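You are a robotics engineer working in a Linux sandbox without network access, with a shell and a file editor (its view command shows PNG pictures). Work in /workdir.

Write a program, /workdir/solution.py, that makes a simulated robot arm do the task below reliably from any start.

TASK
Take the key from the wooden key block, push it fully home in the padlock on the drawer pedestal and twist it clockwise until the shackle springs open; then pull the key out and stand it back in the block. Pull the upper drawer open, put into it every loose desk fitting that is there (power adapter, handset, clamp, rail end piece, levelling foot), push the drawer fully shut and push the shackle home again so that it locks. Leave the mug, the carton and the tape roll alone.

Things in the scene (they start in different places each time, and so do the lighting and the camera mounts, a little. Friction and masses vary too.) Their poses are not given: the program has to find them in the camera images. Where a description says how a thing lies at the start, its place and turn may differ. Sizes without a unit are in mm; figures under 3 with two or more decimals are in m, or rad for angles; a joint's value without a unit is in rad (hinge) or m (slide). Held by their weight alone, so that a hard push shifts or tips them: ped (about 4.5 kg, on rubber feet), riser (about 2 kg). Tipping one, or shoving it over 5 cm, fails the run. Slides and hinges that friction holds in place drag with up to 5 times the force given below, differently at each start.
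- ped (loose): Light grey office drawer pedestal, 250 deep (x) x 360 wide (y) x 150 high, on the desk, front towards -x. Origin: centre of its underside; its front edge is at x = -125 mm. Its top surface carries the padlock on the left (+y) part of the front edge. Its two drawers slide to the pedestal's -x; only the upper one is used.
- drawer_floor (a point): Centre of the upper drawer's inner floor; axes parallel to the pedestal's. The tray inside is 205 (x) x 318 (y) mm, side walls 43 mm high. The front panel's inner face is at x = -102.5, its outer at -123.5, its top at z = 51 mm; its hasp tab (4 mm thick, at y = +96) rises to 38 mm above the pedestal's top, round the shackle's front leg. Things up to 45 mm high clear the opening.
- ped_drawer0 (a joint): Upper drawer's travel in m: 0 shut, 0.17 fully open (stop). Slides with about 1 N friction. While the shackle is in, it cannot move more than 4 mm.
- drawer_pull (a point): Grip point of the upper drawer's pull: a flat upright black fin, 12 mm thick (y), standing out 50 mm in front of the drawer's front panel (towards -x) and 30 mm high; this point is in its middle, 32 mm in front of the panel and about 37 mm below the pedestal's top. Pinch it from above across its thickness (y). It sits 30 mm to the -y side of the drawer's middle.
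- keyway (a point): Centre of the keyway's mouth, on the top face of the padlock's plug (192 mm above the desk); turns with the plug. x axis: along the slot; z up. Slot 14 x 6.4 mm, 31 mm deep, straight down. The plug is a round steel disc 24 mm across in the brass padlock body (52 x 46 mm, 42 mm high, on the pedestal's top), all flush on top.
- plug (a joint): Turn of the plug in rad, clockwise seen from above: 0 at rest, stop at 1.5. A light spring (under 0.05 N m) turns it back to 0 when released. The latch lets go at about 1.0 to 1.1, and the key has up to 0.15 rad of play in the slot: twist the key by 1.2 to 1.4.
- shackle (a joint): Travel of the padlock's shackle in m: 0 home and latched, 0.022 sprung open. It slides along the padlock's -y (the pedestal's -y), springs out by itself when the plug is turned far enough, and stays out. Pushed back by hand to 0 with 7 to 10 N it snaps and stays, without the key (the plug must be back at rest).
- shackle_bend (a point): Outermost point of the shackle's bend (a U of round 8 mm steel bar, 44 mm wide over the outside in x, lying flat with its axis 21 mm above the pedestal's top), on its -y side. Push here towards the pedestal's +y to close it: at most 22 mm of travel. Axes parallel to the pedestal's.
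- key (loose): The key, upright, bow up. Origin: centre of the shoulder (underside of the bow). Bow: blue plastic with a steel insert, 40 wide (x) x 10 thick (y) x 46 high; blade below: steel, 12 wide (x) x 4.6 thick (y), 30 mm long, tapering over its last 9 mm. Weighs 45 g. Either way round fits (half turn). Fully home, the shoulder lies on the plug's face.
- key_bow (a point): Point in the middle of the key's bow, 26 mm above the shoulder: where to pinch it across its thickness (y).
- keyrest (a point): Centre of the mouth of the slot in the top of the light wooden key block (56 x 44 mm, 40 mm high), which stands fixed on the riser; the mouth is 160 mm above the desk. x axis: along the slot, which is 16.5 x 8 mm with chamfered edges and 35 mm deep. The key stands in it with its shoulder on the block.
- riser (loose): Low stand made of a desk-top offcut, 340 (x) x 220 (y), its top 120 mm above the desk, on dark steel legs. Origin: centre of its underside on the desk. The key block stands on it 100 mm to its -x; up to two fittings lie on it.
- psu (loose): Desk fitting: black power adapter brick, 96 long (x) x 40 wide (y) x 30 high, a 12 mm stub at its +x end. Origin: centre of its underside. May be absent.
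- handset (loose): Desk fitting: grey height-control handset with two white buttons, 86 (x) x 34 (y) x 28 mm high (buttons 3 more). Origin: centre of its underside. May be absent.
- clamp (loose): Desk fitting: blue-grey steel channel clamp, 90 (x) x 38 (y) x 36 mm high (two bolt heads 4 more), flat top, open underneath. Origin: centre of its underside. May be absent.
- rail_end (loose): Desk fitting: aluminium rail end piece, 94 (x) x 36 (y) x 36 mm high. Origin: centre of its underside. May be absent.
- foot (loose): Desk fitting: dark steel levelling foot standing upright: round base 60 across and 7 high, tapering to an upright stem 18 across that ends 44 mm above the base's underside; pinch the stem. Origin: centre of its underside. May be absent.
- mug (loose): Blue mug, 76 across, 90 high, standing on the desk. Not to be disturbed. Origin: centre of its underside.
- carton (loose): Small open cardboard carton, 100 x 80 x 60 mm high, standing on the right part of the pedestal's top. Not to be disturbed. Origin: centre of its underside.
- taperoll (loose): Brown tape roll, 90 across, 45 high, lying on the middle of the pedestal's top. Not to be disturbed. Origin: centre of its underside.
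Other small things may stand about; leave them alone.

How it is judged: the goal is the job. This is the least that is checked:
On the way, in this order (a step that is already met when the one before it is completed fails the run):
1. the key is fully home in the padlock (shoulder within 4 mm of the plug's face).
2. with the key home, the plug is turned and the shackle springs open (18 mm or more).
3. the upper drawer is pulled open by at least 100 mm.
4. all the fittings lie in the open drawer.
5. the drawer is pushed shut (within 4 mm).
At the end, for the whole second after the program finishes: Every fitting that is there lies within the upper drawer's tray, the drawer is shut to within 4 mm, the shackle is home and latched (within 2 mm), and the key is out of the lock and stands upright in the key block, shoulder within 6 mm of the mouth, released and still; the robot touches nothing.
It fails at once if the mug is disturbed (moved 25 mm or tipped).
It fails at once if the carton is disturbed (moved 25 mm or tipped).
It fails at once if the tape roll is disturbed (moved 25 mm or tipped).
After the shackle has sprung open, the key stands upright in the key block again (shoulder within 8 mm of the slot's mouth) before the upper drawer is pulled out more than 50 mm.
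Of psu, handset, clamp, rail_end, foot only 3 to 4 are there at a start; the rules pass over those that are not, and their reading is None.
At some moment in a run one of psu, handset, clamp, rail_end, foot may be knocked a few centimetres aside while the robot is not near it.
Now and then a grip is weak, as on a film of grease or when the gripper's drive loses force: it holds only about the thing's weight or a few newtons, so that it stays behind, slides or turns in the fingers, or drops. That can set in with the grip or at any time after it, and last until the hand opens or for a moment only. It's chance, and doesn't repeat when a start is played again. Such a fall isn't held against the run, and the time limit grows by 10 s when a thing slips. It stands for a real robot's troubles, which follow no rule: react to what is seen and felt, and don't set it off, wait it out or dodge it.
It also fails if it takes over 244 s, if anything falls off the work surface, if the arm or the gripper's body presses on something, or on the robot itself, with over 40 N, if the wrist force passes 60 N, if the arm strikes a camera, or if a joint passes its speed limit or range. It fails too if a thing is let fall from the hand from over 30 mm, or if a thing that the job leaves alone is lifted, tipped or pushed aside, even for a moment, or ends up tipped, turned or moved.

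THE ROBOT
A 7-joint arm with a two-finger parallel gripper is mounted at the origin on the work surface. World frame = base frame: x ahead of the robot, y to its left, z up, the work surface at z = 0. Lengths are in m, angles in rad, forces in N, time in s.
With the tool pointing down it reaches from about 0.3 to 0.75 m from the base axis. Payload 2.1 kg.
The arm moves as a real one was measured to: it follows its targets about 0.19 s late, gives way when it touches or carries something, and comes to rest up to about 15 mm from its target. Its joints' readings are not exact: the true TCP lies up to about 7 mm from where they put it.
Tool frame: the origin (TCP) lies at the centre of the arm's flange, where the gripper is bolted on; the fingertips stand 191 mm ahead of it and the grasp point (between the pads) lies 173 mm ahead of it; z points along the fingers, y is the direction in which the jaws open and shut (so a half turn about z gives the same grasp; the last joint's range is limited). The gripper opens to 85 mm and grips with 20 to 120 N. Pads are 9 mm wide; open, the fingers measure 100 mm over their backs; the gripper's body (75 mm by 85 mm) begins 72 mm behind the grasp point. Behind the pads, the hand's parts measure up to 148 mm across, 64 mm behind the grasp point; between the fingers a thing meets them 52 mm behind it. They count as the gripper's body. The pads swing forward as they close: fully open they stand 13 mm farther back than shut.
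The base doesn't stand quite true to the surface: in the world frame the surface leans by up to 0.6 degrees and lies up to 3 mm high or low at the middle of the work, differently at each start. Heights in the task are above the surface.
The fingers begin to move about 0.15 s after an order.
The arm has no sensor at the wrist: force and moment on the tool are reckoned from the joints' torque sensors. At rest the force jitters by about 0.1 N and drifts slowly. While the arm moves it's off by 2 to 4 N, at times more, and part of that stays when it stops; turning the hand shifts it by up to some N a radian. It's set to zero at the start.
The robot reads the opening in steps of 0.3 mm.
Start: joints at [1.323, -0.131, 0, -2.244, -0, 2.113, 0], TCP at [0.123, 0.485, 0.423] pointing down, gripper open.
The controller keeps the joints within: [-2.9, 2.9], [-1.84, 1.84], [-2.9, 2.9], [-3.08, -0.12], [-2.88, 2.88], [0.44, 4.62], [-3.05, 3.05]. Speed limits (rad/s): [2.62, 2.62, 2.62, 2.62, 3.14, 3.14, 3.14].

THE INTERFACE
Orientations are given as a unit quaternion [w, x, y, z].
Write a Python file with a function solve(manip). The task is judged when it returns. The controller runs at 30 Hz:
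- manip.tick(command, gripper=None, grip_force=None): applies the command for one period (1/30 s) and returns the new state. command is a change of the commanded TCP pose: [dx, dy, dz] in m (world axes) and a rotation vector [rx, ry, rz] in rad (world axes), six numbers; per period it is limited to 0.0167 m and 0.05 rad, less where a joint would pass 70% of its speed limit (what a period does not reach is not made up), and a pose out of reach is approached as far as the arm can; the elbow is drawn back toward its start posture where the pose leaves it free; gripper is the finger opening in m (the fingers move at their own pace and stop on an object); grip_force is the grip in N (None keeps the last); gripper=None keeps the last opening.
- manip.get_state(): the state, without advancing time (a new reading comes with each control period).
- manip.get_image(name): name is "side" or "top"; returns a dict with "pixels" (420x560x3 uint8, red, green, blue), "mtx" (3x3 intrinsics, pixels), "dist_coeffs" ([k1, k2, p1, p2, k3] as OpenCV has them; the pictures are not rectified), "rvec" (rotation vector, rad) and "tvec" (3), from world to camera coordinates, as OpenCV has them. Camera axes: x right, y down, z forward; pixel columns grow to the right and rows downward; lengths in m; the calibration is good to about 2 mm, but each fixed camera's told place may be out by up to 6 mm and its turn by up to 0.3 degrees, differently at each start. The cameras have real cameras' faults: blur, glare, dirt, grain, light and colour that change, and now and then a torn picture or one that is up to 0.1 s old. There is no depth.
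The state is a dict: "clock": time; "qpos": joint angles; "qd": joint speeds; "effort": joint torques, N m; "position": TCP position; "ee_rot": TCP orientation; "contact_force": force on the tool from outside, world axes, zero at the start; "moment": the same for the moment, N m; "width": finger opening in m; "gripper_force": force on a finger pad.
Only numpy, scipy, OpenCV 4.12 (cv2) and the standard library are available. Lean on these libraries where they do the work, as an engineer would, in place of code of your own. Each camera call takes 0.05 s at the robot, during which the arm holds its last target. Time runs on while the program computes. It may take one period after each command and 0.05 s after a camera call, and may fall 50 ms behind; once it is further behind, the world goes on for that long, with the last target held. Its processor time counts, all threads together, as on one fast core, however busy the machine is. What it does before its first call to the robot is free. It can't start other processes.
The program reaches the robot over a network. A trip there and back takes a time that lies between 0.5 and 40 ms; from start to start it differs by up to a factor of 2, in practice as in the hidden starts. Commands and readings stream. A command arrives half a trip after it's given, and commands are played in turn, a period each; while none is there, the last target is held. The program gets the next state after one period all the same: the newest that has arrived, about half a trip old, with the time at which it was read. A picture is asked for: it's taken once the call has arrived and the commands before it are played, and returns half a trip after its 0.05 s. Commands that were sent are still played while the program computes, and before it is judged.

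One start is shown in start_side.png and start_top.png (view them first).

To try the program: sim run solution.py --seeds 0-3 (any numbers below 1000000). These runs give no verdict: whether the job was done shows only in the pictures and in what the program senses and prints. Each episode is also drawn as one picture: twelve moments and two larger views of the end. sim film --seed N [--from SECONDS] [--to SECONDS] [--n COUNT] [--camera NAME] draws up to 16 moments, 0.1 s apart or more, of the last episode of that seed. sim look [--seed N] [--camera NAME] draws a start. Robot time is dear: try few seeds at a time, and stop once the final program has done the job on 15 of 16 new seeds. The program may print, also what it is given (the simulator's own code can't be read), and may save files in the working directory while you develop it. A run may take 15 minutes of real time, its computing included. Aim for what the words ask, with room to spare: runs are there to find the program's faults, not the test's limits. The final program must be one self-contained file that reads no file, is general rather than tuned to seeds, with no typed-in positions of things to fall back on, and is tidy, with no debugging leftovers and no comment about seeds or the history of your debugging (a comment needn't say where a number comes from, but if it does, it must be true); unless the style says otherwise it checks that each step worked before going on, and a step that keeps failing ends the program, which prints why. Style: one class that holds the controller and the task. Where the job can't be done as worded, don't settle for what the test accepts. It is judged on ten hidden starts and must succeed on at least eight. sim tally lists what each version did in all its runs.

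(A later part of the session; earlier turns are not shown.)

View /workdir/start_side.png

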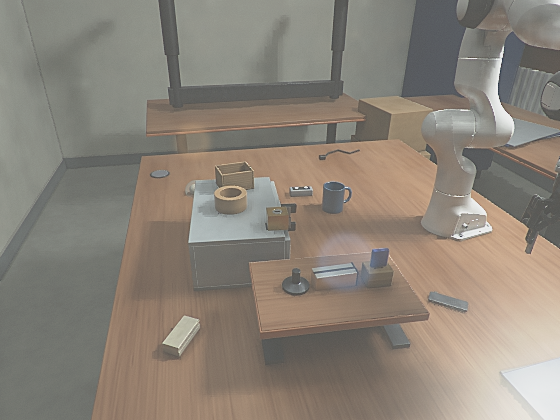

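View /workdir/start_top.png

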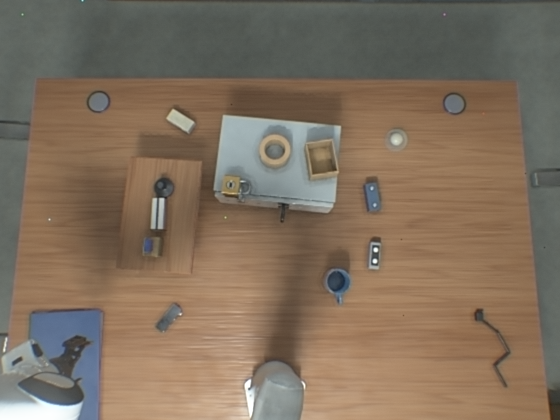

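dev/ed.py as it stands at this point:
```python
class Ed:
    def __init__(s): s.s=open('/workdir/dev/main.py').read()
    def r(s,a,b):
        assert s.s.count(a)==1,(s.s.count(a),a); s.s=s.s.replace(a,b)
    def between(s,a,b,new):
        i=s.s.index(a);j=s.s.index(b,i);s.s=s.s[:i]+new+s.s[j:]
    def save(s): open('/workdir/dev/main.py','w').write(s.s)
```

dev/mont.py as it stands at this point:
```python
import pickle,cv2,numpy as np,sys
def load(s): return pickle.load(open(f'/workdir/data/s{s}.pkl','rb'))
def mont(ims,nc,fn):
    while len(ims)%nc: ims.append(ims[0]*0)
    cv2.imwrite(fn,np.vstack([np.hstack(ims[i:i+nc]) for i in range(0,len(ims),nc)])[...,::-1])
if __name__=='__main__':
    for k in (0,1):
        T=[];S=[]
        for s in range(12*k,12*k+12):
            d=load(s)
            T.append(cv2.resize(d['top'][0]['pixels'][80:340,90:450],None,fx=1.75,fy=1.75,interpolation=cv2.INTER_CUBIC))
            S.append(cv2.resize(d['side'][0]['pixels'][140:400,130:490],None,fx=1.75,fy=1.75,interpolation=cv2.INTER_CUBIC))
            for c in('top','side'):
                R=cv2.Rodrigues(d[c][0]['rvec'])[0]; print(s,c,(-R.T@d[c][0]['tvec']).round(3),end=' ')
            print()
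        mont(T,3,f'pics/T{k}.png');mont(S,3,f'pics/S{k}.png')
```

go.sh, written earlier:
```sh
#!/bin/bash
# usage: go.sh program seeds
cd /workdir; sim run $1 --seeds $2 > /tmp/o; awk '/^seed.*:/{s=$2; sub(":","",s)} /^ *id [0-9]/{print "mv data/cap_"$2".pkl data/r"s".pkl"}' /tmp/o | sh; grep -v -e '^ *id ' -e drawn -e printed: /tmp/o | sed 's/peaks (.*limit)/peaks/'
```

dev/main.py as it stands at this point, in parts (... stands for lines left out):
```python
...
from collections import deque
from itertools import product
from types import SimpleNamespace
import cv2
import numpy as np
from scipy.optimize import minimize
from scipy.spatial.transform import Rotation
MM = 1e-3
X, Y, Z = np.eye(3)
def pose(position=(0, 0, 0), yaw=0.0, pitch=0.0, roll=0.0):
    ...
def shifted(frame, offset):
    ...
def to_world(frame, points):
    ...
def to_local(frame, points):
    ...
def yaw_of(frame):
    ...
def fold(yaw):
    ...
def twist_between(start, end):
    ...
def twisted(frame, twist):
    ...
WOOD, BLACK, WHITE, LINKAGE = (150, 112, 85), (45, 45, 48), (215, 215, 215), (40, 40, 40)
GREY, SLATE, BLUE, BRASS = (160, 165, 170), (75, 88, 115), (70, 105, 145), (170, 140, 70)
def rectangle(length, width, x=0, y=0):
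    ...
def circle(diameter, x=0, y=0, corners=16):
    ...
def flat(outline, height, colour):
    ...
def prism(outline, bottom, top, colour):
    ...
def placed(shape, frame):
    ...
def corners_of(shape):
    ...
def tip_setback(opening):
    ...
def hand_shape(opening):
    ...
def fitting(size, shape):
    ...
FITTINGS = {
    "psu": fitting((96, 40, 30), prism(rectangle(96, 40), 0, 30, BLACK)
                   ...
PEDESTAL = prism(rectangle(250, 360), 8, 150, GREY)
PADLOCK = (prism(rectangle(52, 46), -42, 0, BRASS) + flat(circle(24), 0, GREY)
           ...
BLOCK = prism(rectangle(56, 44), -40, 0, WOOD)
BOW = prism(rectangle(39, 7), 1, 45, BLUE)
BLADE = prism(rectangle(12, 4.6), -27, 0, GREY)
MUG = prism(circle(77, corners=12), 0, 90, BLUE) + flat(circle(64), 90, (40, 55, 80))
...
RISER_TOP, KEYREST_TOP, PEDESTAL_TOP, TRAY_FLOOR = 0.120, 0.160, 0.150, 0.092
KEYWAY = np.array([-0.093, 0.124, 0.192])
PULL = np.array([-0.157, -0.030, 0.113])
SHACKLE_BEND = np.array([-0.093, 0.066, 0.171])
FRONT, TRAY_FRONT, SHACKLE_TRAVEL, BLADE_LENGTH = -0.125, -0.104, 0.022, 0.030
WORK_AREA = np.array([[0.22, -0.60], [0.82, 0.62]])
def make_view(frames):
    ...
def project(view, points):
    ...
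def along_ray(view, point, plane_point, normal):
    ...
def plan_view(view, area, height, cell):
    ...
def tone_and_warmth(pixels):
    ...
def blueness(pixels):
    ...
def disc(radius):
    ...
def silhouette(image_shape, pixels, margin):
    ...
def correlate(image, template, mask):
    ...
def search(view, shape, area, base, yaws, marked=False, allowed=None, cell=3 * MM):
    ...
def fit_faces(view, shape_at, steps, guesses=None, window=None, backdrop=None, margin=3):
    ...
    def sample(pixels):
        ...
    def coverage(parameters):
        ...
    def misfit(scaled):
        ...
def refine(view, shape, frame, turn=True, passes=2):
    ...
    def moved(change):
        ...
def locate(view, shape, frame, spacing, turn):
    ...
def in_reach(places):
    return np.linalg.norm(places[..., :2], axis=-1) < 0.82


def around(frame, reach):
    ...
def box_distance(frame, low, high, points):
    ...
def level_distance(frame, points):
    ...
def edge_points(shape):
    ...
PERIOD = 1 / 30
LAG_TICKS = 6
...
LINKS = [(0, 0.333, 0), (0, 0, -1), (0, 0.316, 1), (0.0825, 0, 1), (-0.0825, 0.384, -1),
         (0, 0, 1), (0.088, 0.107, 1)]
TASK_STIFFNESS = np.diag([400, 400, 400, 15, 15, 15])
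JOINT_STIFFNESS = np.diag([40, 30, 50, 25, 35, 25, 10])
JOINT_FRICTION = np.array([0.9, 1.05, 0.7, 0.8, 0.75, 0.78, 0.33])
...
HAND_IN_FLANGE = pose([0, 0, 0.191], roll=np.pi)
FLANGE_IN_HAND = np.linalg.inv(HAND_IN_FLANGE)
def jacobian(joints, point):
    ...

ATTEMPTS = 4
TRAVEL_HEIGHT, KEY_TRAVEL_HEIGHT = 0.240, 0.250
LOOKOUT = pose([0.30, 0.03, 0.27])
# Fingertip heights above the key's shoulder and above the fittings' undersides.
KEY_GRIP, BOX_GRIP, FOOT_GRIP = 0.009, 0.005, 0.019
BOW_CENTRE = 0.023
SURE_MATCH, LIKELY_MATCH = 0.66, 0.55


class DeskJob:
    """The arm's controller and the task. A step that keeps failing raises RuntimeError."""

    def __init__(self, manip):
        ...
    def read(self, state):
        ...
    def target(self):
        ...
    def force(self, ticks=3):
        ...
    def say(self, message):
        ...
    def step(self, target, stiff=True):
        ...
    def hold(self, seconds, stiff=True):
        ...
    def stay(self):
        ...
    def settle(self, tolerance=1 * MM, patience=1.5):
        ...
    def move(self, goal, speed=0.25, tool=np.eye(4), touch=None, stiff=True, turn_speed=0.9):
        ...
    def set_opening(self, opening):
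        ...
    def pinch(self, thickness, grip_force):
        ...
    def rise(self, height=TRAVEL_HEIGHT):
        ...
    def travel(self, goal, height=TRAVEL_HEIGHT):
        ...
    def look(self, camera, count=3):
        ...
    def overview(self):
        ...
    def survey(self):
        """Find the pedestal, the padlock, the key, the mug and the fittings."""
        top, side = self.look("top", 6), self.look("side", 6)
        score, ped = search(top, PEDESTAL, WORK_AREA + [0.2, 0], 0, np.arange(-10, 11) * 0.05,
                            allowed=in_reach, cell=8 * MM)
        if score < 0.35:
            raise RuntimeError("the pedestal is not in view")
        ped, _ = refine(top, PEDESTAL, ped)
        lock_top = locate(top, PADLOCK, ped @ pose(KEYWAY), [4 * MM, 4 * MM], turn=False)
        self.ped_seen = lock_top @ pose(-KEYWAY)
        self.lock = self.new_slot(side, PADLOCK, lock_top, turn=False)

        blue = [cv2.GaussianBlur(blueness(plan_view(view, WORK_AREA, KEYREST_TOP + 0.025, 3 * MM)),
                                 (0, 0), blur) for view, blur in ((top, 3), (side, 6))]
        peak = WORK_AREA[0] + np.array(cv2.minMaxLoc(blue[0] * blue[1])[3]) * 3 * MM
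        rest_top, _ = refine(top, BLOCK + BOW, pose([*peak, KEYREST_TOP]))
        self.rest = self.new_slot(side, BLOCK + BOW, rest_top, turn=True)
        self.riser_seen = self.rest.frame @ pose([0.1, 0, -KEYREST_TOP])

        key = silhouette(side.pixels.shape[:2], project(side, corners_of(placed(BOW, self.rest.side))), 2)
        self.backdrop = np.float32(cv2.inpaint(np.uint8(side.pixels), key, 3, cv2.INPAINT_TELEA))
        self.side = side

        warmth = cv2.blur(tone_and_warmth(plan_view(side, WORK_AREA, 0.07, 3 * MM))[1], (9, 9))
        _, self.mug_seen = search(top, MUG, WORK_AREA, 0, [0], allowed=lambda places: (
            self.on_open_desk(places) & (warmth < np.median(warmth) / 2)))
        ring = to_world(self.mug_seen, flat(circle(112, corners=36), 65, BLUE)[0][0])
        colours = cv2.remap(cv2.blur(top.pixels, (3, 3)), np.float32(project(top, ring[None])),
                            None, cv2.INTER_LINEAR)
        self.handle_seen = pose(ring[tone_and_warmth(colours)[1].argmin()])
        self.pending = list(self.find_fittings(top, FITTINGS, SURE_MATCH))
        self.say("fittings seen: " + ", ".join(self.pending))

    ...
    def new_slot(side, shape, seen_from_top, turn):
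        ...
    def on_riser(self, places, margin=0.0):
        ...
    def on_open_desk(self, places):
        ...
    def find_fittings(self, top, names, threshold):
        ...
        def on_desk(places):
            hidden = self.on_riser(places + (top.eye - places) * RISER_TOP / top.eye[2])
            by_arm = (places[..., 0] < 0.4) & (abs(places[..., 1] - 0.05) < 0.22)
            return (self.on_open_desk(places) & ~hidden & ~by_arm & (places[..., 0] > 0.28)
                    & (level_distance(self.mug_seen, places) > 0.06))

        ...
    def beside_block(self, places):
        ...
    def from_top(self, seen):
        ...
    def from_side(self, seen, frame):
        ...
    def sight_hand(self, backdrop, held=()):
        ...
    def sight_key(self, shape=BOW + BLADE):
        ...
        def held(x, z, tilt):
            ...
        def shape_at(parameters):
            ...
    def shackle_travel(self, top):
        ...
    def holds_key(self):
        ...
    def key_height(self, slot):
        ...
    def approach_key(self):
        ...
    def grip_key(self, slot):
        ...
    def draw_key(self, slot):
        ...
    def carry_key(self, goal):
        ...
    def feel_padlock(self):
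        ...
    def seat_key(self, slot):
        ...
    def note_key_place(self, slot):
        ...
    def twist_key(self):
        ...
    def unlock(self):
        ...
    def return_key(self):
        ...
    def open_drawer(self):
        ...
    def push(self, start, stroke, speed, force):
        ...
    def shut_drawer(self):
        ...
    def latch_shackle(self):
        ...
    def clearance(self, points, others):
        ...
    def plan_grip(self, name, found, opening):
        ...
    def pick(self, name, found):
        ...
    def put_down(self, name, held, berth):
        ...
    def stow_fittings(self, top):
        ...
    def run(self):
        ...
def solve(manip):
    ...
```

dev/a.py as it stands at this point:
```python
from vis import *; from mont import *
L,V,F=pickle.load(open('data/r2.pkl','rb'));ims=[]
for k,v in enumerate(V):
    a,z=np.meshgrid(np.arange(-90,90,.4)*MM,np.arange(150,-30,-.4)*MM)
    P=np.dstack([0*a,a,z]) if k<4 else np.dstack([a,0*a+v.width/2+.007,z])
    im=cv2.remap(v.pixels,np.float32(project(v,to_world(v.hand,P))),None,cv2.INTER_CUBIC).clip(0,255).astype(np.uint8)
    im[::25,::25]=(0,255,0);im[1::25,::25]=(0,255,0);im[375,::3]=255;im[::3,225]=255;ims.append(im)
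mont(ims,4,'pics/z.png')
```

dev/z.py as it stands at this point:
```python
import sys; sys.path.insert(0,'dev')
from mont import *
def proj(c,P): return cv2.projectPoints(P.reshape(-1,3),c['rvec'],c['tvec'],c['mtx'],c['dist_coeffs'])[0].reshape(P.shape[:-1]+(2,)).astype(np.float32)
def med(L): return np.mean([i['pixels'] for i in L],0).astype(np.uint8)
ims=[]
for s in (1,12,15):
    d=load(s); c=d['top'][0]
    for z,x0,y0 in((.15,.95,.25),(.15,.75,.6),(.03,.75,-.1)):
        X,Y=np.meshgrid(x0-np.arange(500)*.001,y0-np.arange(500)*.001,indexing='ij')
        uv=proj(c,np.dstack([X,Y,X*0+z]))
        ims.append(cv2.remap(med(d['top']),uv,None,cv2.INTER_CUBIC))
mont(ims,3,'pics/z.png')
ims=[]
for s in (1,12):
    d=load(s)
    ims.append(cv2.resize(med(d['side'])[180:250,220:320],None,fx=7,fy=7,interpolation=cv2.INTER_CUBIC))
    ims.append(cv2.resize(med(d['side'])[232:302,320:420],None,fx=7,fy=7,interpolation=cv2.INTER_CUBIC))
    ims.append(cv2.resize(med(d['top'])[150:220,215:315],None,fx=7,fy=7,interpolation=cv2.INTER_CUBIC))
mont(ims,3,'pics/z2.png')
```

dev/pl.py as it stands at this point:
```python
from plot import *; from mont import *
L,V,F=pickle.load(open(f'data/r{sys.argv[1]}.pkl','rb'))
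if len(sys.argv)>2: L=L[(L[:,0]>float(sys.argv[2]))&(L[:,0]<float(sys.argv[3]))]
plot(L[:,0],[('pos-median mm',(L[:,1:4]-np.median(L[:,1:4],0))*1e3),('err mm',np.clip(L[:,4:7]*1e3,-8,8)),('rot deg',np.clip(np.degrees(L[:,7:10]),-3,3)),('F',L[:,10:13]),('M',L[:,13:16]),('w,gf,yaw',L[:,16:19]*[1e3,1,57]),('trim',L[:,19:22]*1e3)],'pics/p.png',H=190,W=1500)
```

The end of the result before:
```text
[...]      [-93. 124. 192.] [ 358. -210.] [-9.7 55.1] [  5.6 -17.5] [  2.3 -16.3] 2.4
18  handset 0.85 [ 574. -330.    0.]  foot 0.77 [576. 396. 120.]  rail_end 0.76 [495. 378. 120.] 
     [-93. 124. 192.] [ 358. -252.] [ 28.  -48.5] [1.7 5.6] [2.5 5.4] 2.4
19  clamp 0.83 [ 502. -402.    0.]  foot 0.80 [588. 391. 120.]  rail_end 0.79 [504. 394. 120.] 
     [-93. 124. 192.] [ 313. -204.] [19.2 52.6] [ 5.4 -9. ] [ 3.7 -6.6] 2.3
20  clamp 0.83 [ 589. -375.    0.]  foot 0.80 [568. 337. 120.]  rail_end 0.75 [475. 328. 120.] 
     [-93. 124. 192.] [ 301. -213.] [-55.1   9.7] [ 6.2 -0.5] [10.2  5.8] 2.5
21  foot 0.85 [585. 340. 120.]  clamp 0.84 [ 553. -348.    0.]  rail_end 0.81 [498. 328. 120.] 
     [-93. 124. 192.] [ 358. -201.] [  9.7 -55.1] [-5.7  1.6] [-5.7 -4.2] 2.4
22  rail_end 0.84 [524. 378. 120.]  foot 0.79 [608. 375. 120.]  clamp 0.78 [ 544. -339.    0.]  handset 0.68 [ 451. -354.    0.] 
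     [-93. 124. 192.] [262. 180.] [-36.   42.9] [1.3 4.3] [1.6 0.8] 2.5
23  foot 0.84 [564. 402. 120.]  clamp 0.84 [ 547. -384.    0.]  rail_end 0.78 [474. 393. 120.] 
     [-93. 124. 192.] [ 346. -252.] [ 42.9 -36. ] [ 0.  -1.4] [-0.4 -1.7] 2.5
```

```bash
cd /workdir/dev; python3 - <<'E'
from ed import *; e=Ed()
e.r("self.on_open_desk(places) & (warmth < np.median(warmth) / 2)","self.on_open_desk(places) & (warmth < np.median(warmth) / 2)")
e.r('''            by_arm = (places[..., 0] < 0.4) & (abs(places[..., 1] - 0.05) < 0.22)
            return (self.on_open_desk(places) & ~hidden & ~by_arm & (places[..., 0] > 0.28)
''','''            by_arm = (places[..., 0] < 0.4) & (abs(places[..., 1] - 0.05) < 0.22)
            return (self.on_open_desk(places) & ~hidden & ~by_arm
''')
e.r('''    return np.linalg.norm(places[..., :2], axis=-1) < 0.82''','''    radius = np.linalg.norm(places[..., :2], axis=-1)
    return (radius > 0.34) & (radius < 0.82) & (places[..., 0] > 0.28)''')
e.r("0.66, 0.55","0.56, 0.50")
e.save()
E
cat > run.sh <<'E'
#!/bin/bash
cd /workdir; cat dev/main.py dev/dbg.py > dev/x.py; dev/go.sh dev/x.py $1 | sed 's/DBG //g'
E
chmod +x run.sh; time ./run.sh 2; ls ../pics
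```

```text
seed 2: ran (113.82 s, 7.15 s of it while the program computed)
  peaks: {'wrist_N': 18.08, 'joint_speed': 0.45}
    clamp 0.86 [ 388. -312.    0.] foot 0.86 [600. 345. 120.] handset 0.84 [ 616. -366.    0.] [  0.9 s] fittings seen: clamp, foot, handset
    hand [ 5.3 -3.1] 0.13 hand [ 5.2 -7.3] 0.16 [ 10.2 s] pinch 8.1 78
    [ 10.2 s] slot aside 0.2 vs top [-2.8  0.6  2.8]
    [ 11.0 s] key [-0.8 -5.7 -0.2] 0.10 w 8.1
    [ 14.8 s] key [-2.4 -5.6 -0. ] 0.09 w 8.1
    [ 18.3 s] feel True True 0.9
    [ 19.7 s] key [-2.8 -6.5 -1.2] 0.11 w 8.1
    [ 23.3 s] seat [0.2 0.3 1.3] [-2.4 -0.9  3.4]
    [ 23.7 s] key [-2.7 -8.2 -0.1] 0.11 w 8.1
    [ 23.7 s] seen height -0.3
    [ 23.7 s] slot aside 0.4 vs top [-2.3  1.8  2.4]
    [ 28.5 s] key [-2.8 -6.8  0.1] 0.13 w 8.1
    [ 31.1 s] the shackle is open
    [ 32.5 s] key [-0.5 -5.8 -1. ] 0.13 w 8.1
    [ 35.9 s] seat [0.5 0.6 1.9] [-0.8 -1.7  3.7]
    [ 36.3 s] key [-0.3 -8.  -0.8] 0.10 w 8.1
    [ 36.3 s] seen height -0.3
    [ 37.6 s] the key is back in its block
    [ 42.8 s] pinch 9.7 60
    [ 47.7 s] the drawer is open by 151 mm
    clamp 0.86 [ 388. -312.    0.] foot 0.86 [600. 342. 120.] handset 0.84 [ 616. -366.    0.] [ 47.7 s] plan clamp [ 0.   0.  11.4  0. ] room 9 -> 15
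    [ 53.6 s] landing -2.1
    [ 55.5 s] pinch 36.1 60
    [ 55.5 s] grip off [ 1.3 -1.3 -2.9]
    [ 61.0 s] put [-0.2 -0.6 -7.5] w 36.1
    [ 62.0 s] the clamp is in the drawer
    foot 0.87 [573. 378. 120.] handset 0.83 [ 616. -366.    0.] [ 64.5 s] plan foot [0. 0. 0. 0.] room 37 -> 37
    [ 71.2 s] pinch 15.6 56
    [ 71.2 s] grip off [ 1.4 -1.3  0. ]
    [ 76.1 s] put [-0.1  0.5 -9.7] w 15.6
    [ 77.1 s] the foot is in the drawer
    handset 0.83 [ 616. -366.    0.] [ 79.6 s] plan handset [0. 0. 0. 0.] room 108 -> 108
    [ 85.5 s] landing -0.7
    [ 87.7 s] pinch 31.7 60
    [ 87.7 s] grip off [-0.5 -0.8 -1.5]
    [ 93.2 s] put [ 0.3 -0.7 -7.1] w 31.7
    [ 94.1 s] the handset is in the drawer
    [103.2 s] push [-125.6   13.4  126.8] [-12.9  -4.2   6.8]
    [103.5 s] the drawer is shut
    [109.7 s] push [-92.2  55.4 161.6] [ -9.  -14.1   4.8]
    [112.5 s] the shackle is latched
1 run
S0.png
S1.png
T0.png
T1.png
film_25_1.png
film_26_2.png
film_27_2.png
look_1.png
look_2.png
look_3.png
p.png
z.png
z2.png

real	2m6.629s
user	0m0.027s
sys	0m0.022s
```

```bash
cd /workdir; cat > dev/ff.py <<'E'
from main import *; from mont import *
def draw(v,shape,sc=5,r=22):
    P=corners_of(shape); P=P[P[:,2]<P[:,2].min()+.06]
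    q=project(v,P);c=((q.min(0)+q.max(0))/2).round()
    im=cv2.resize(cv2.getRectSubPix(v.pixels,(2*r+1,)*2,c),None,fx=sc,fy=sc,interpolation=cv2.INTER_CUBIC).clip(0,255).astype(np.uint8)
    for a,col in shape:
        p=np.int32((project(v,a)-c+r+.5)*sc)
        if cv2.contourArea(p,True)<0 and col!=LINKAGE: cv2.polylines(im,[p],True,(0,255,0))
    cv2.putText(im,'%.1f'%v.t,(3,14),0,.5,(255,255,0));return im
def pedview(v,ped,z,x0,x1,y0,y1,c=.001):
    a,b=np.meshgrid(np.arange(x1,x0,-c),np.arange(y1,y0,-c),indexing='ij')
    return cv2.remap(v.pixels,np.float32(project(v,to_world(ped,np.dstack([a,b,0*a+z])))),None,cv2.INTER_CUBIC).clip(0,255).astype(np.uint8)
def getped(top):
    ped=search(top, PEDESTAL, WORK_AREA + [0.2, 0], 0, np.arange(-10, 11) * 0.05,allowed=in_reach, cell=8 * MM)[1]
    return locate(top, PADLOCK, refine(top,PEDESTAL,ped)[0] @ pose(KEYWAY), [4 * MM, 4 * MM], turn=False)@pose(-KEYWAY)
def rl(s): return pickle.load(open(f'/workdir/data/r{s}.pkl','rb'))
if __name__=='__main__':
    L,V,F=rl(sys.argv[1])
    ims=[draw(v,s) for k,(v,s,m) in enumerate(F) if v.t>0 and (v.eye[2]>1 or k+1==len(F) or F[k+1][0] is not v)]
    mont(ims,7,'pics/z.png')
    mont([np.uint8(v.pixels[90:380,80:460]) for v in V if v.eye[2]>1],4,'pics/z2.png')
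E
python3 dev/ff.py 2
cat > dev/a.py <<'E'
from ff import *
L,V,F=rl(2);T=[v for v in V if v.eye[2]>1];ped=getped(T[0])
ims=[pedview(v,ped,z,-.4,0,-.25,.25) for v,z in((T[2],.15),(T[-2],.12),(T[-1],.128))]
for v in (T[0],T[1],T[-1]):
    im=pedview(v,ped,.173,-.14,-.06,.02,.12,.0002)[:400,:500];im[::50,::5]=255;im[::5,::50]=255;ims.append(im)
mont(ims,3,'pics/p.png')
E
python3 dev/a.py
```

View /workdir/pics/z.png

View /workdir/pics/z2.png

View /workdir/pics/p.png

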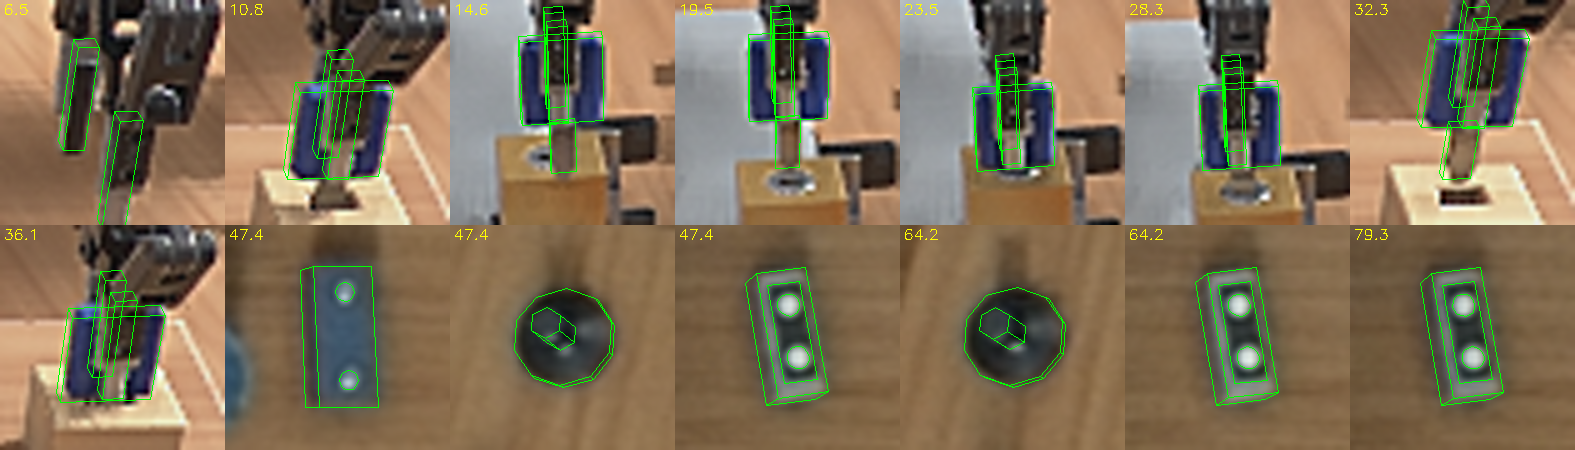

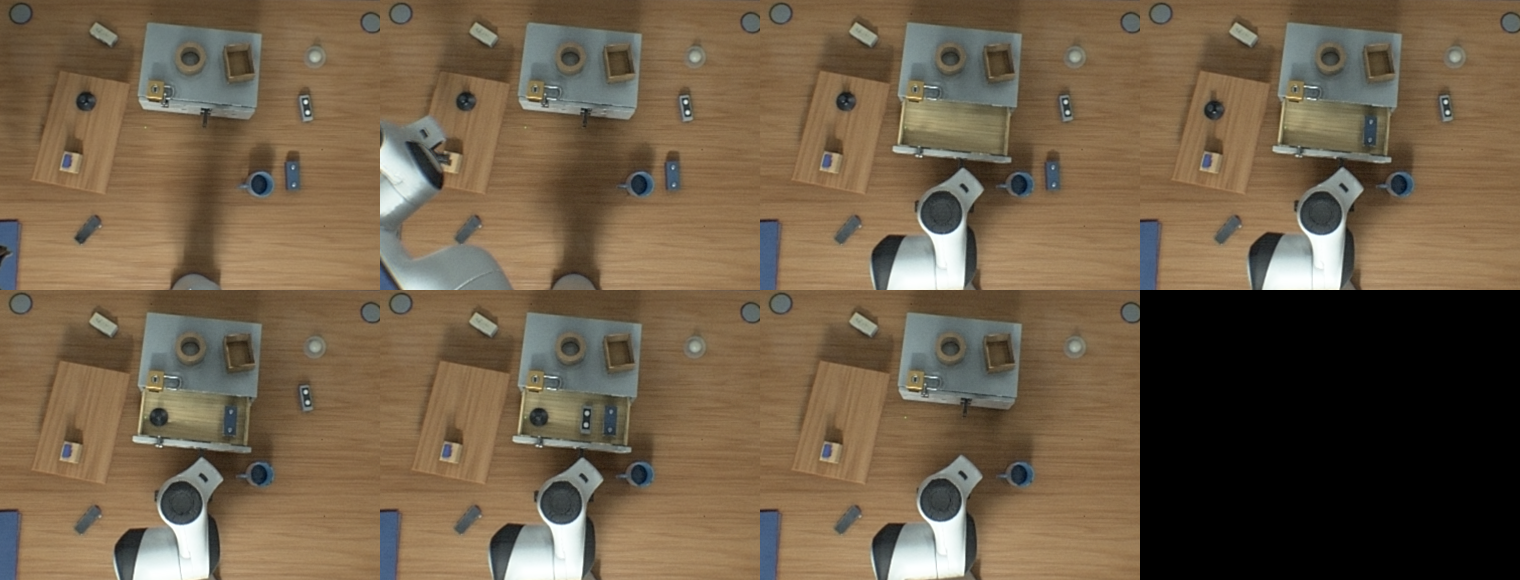

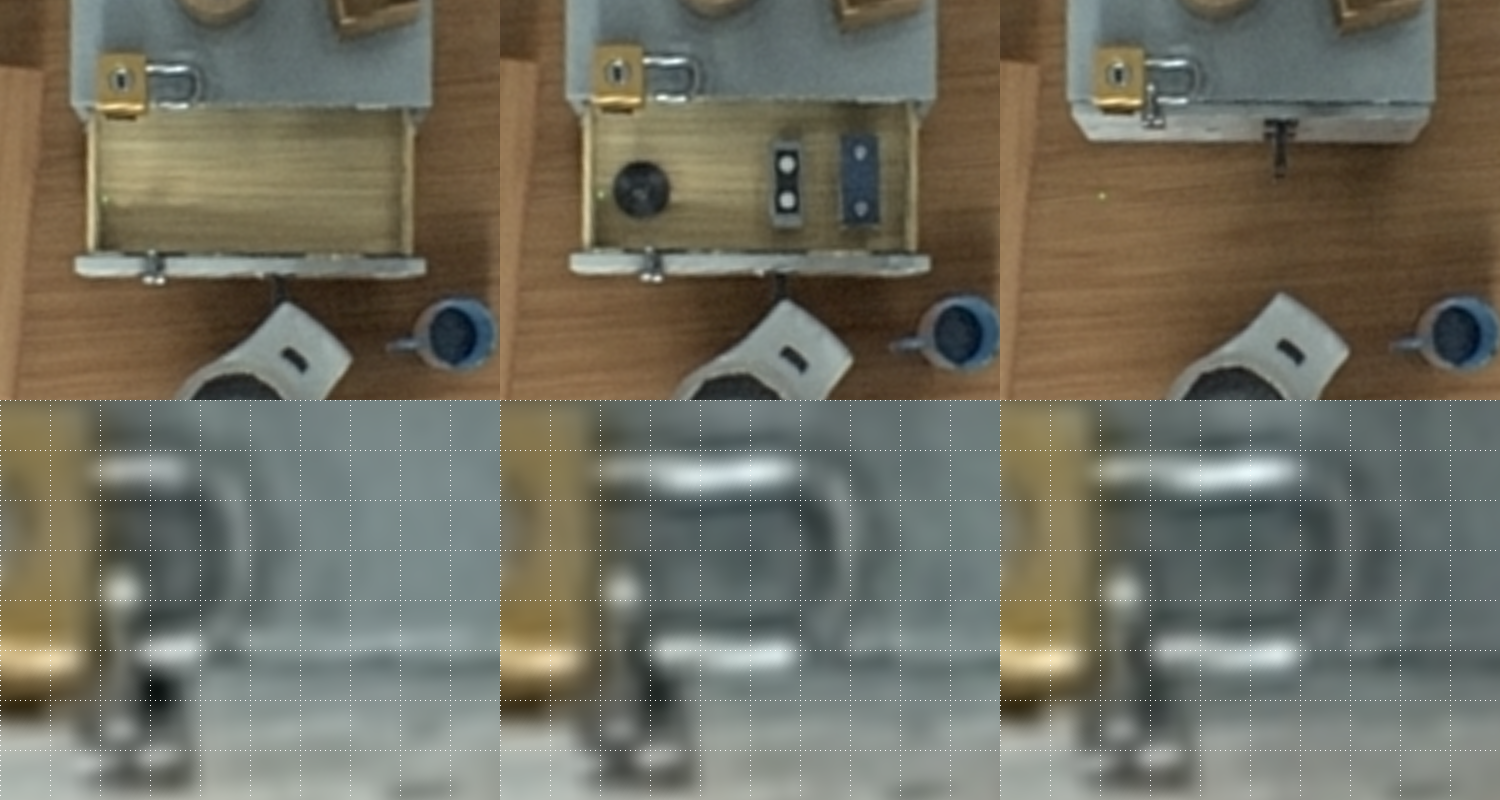

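```bash
cd /workdir; python3 dev/pl.py 2 6 46; mv pics/p.png pics/z.png; python3 dev/pl.py 2 97 112
```

View /workdir/pics/p.png

View /workdir/pics/z.png

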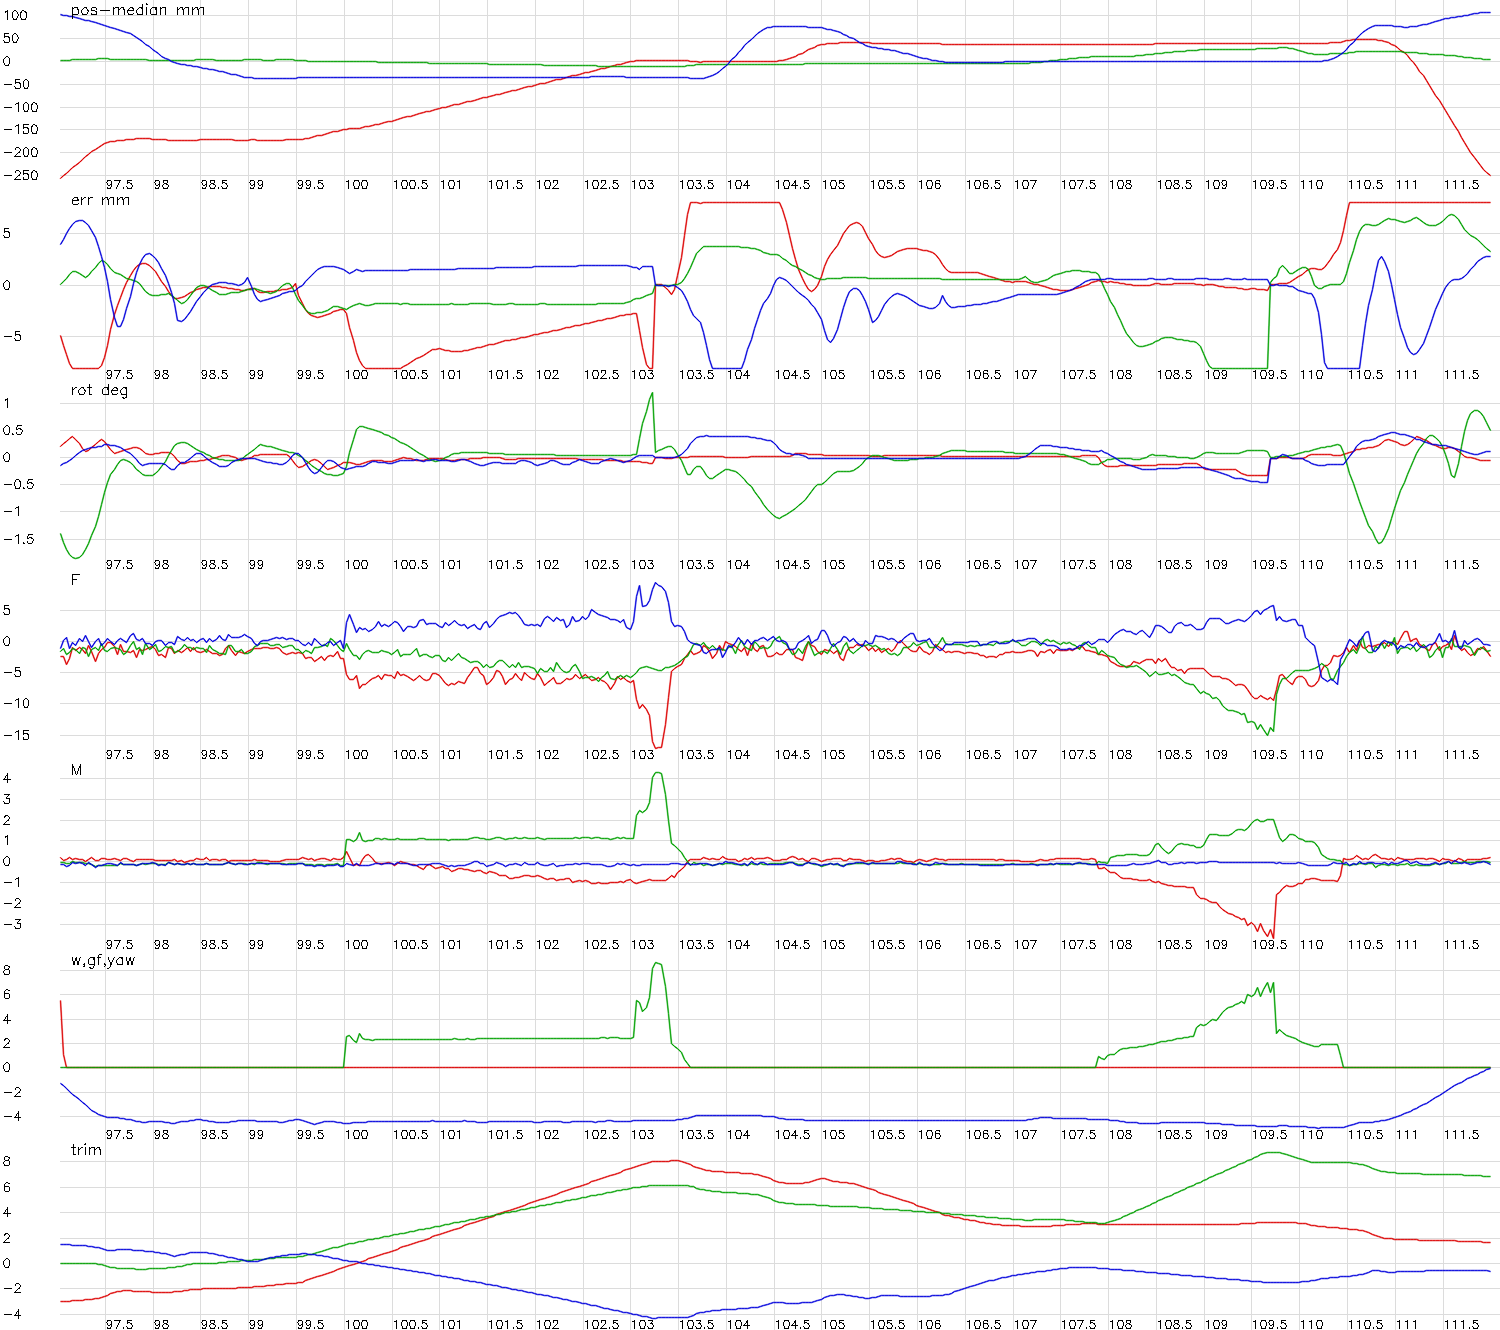

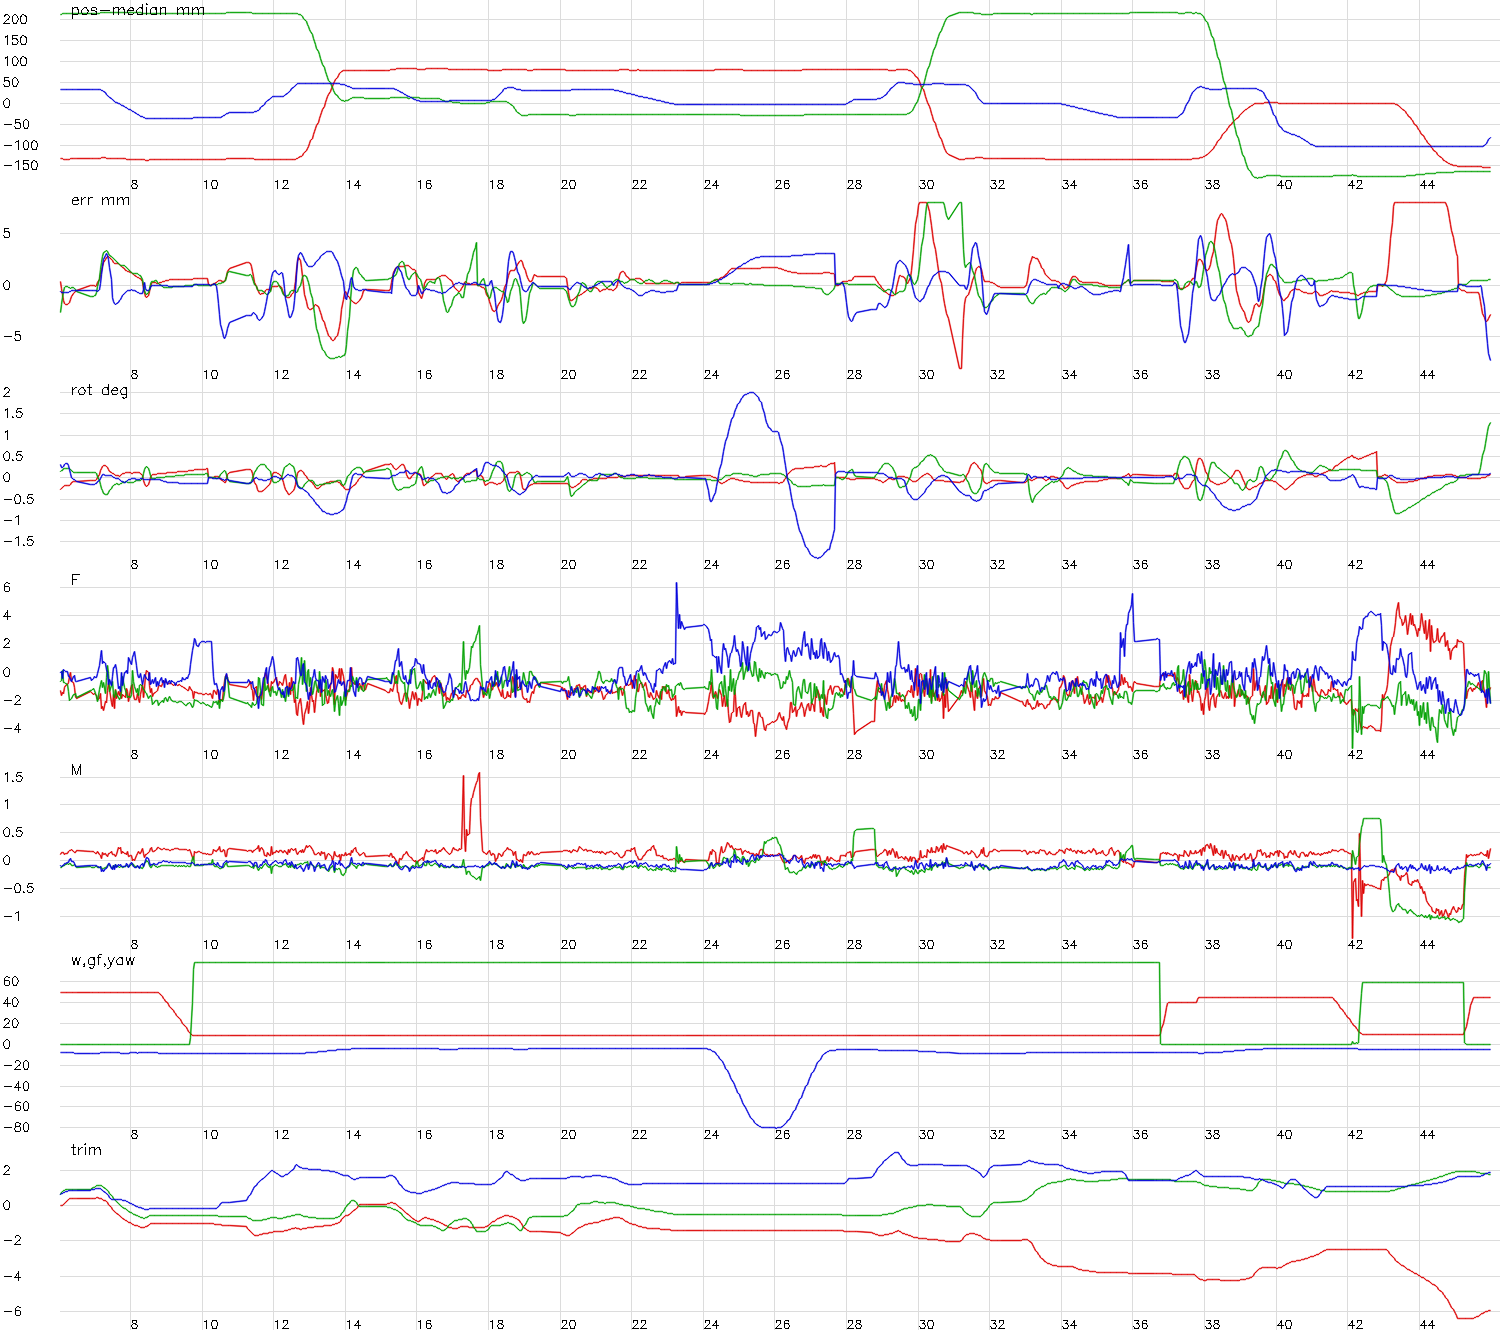

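```bash
cd /workdir; cat > dev/a.py <<'E'
from ff import *
np.set_printoptions(precision=1,suppress=True,linewidth=200)
L,V,F=rl(2);L=L[(L[:,0]>107.7)&(L[:,0]<110.5)];R=pose(yaw=L[0,18])[:3,:3]
for l in L[::3]:print('%.2f'%l[0],(l[1:4]-L[0,1:4])@R*1e3,l[10:13]@R,l[17].round(1))
E
python3 dev/a.py; sim film --seed 2 --from 107.5 --to 110.5 --n 6 --camera side
```

```text
107.72 [0. 0. 0.] [-0.8 -0.4 -0.7] 0.0
107.83 [0.4 1.9 0.4] [-1.6 -1.1 -0.5] 0.0
107.92 [0.6 3.  0.4] [-2.  -1.7  0.2] 0.7
108.03 [0.7 3.1 0.5] [-3.1 -2.6  0.3] 1.1
108.12 [0.7 3.2 0.4] [-3.7 -3.9  1.8] 1.5
108.22 [0.7 3.4 0.4] [-3.6 -4.4  1.6] 1.6
108.33 [0.7 4.6 0.4] [-3.2 -4.4  1.5] 1.7
108.42 [0.6 6.8 0.4] [-2.4 -5.9  0.7] 1.9
108.53 [0.8 9.2 0.4] [-2.4 -5.5  2.5] 2.1
108.62 [ 0.7 11.5  0.5] [-3.3 -5.2  1.5] 2.2
108.72 [ 0.8 13.3  0.4] [-4.2 -6.   2.8] 2.4
108.83 [ 0.8 15.1  0.4] [-4.  -7.   2.6] 2.5
108.92 [ 0.8 16.9  0.5] [-3.7 -7.8  1.9] 3.3
109.03 [ 0.9 17.2  0.5] [-4.1 -8.6  2.9] 3.6
109.12 [ 0.9 17.5  0.4] [-5.  -9.4  3.6] 3.9
109.22 [ 0.9 17.9  0.4] [ -5.2 -11.2   2.8] 4.8
109.33 [ 1.  18.   0.4] [ -6.2 -11.7   3.4] 5.2
109.42 [ 1.  18.3  0.5] [ -6.1 -12.1   3.2] 5.3
109.53 [ 1.1 19.1  0.4] [ -8.1 -13.6   4.8] 6.0
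109.62 [ 1.1 19.9  0.4] [ -8.  -14.7   4.9] 6.5
109.72 [ 1.1 20.8  0.4] [ -8.4 -15.1   5.7] 7.0
109.83 [ 1.1 22.   0.3] [-4.8 -6.2  3.4] 2.9
109.92 [ 1.4 19.4  0.3] [-6.5 -5.4  3.5] 2.5
110.03 [ 1.9 13.7 -0.2] [-5.3 -5.   2.5] 2.1
110.12 [ 2.5  9.1 -0.3] [-6.8 -5.  -0.3] 1.8
110.22 [2.5 8.  0.3] [-4.4 -3.8 -5.7] 1.9
110.33 [3.4 8.4 3.9] [-2.9 -6.1 -6. ] 1.9
110.42 [ 5.   8.6 14.6] [-2.  -4.3 -2.8] 1.0
picture: /workdir/pics/part_0_2.png
```

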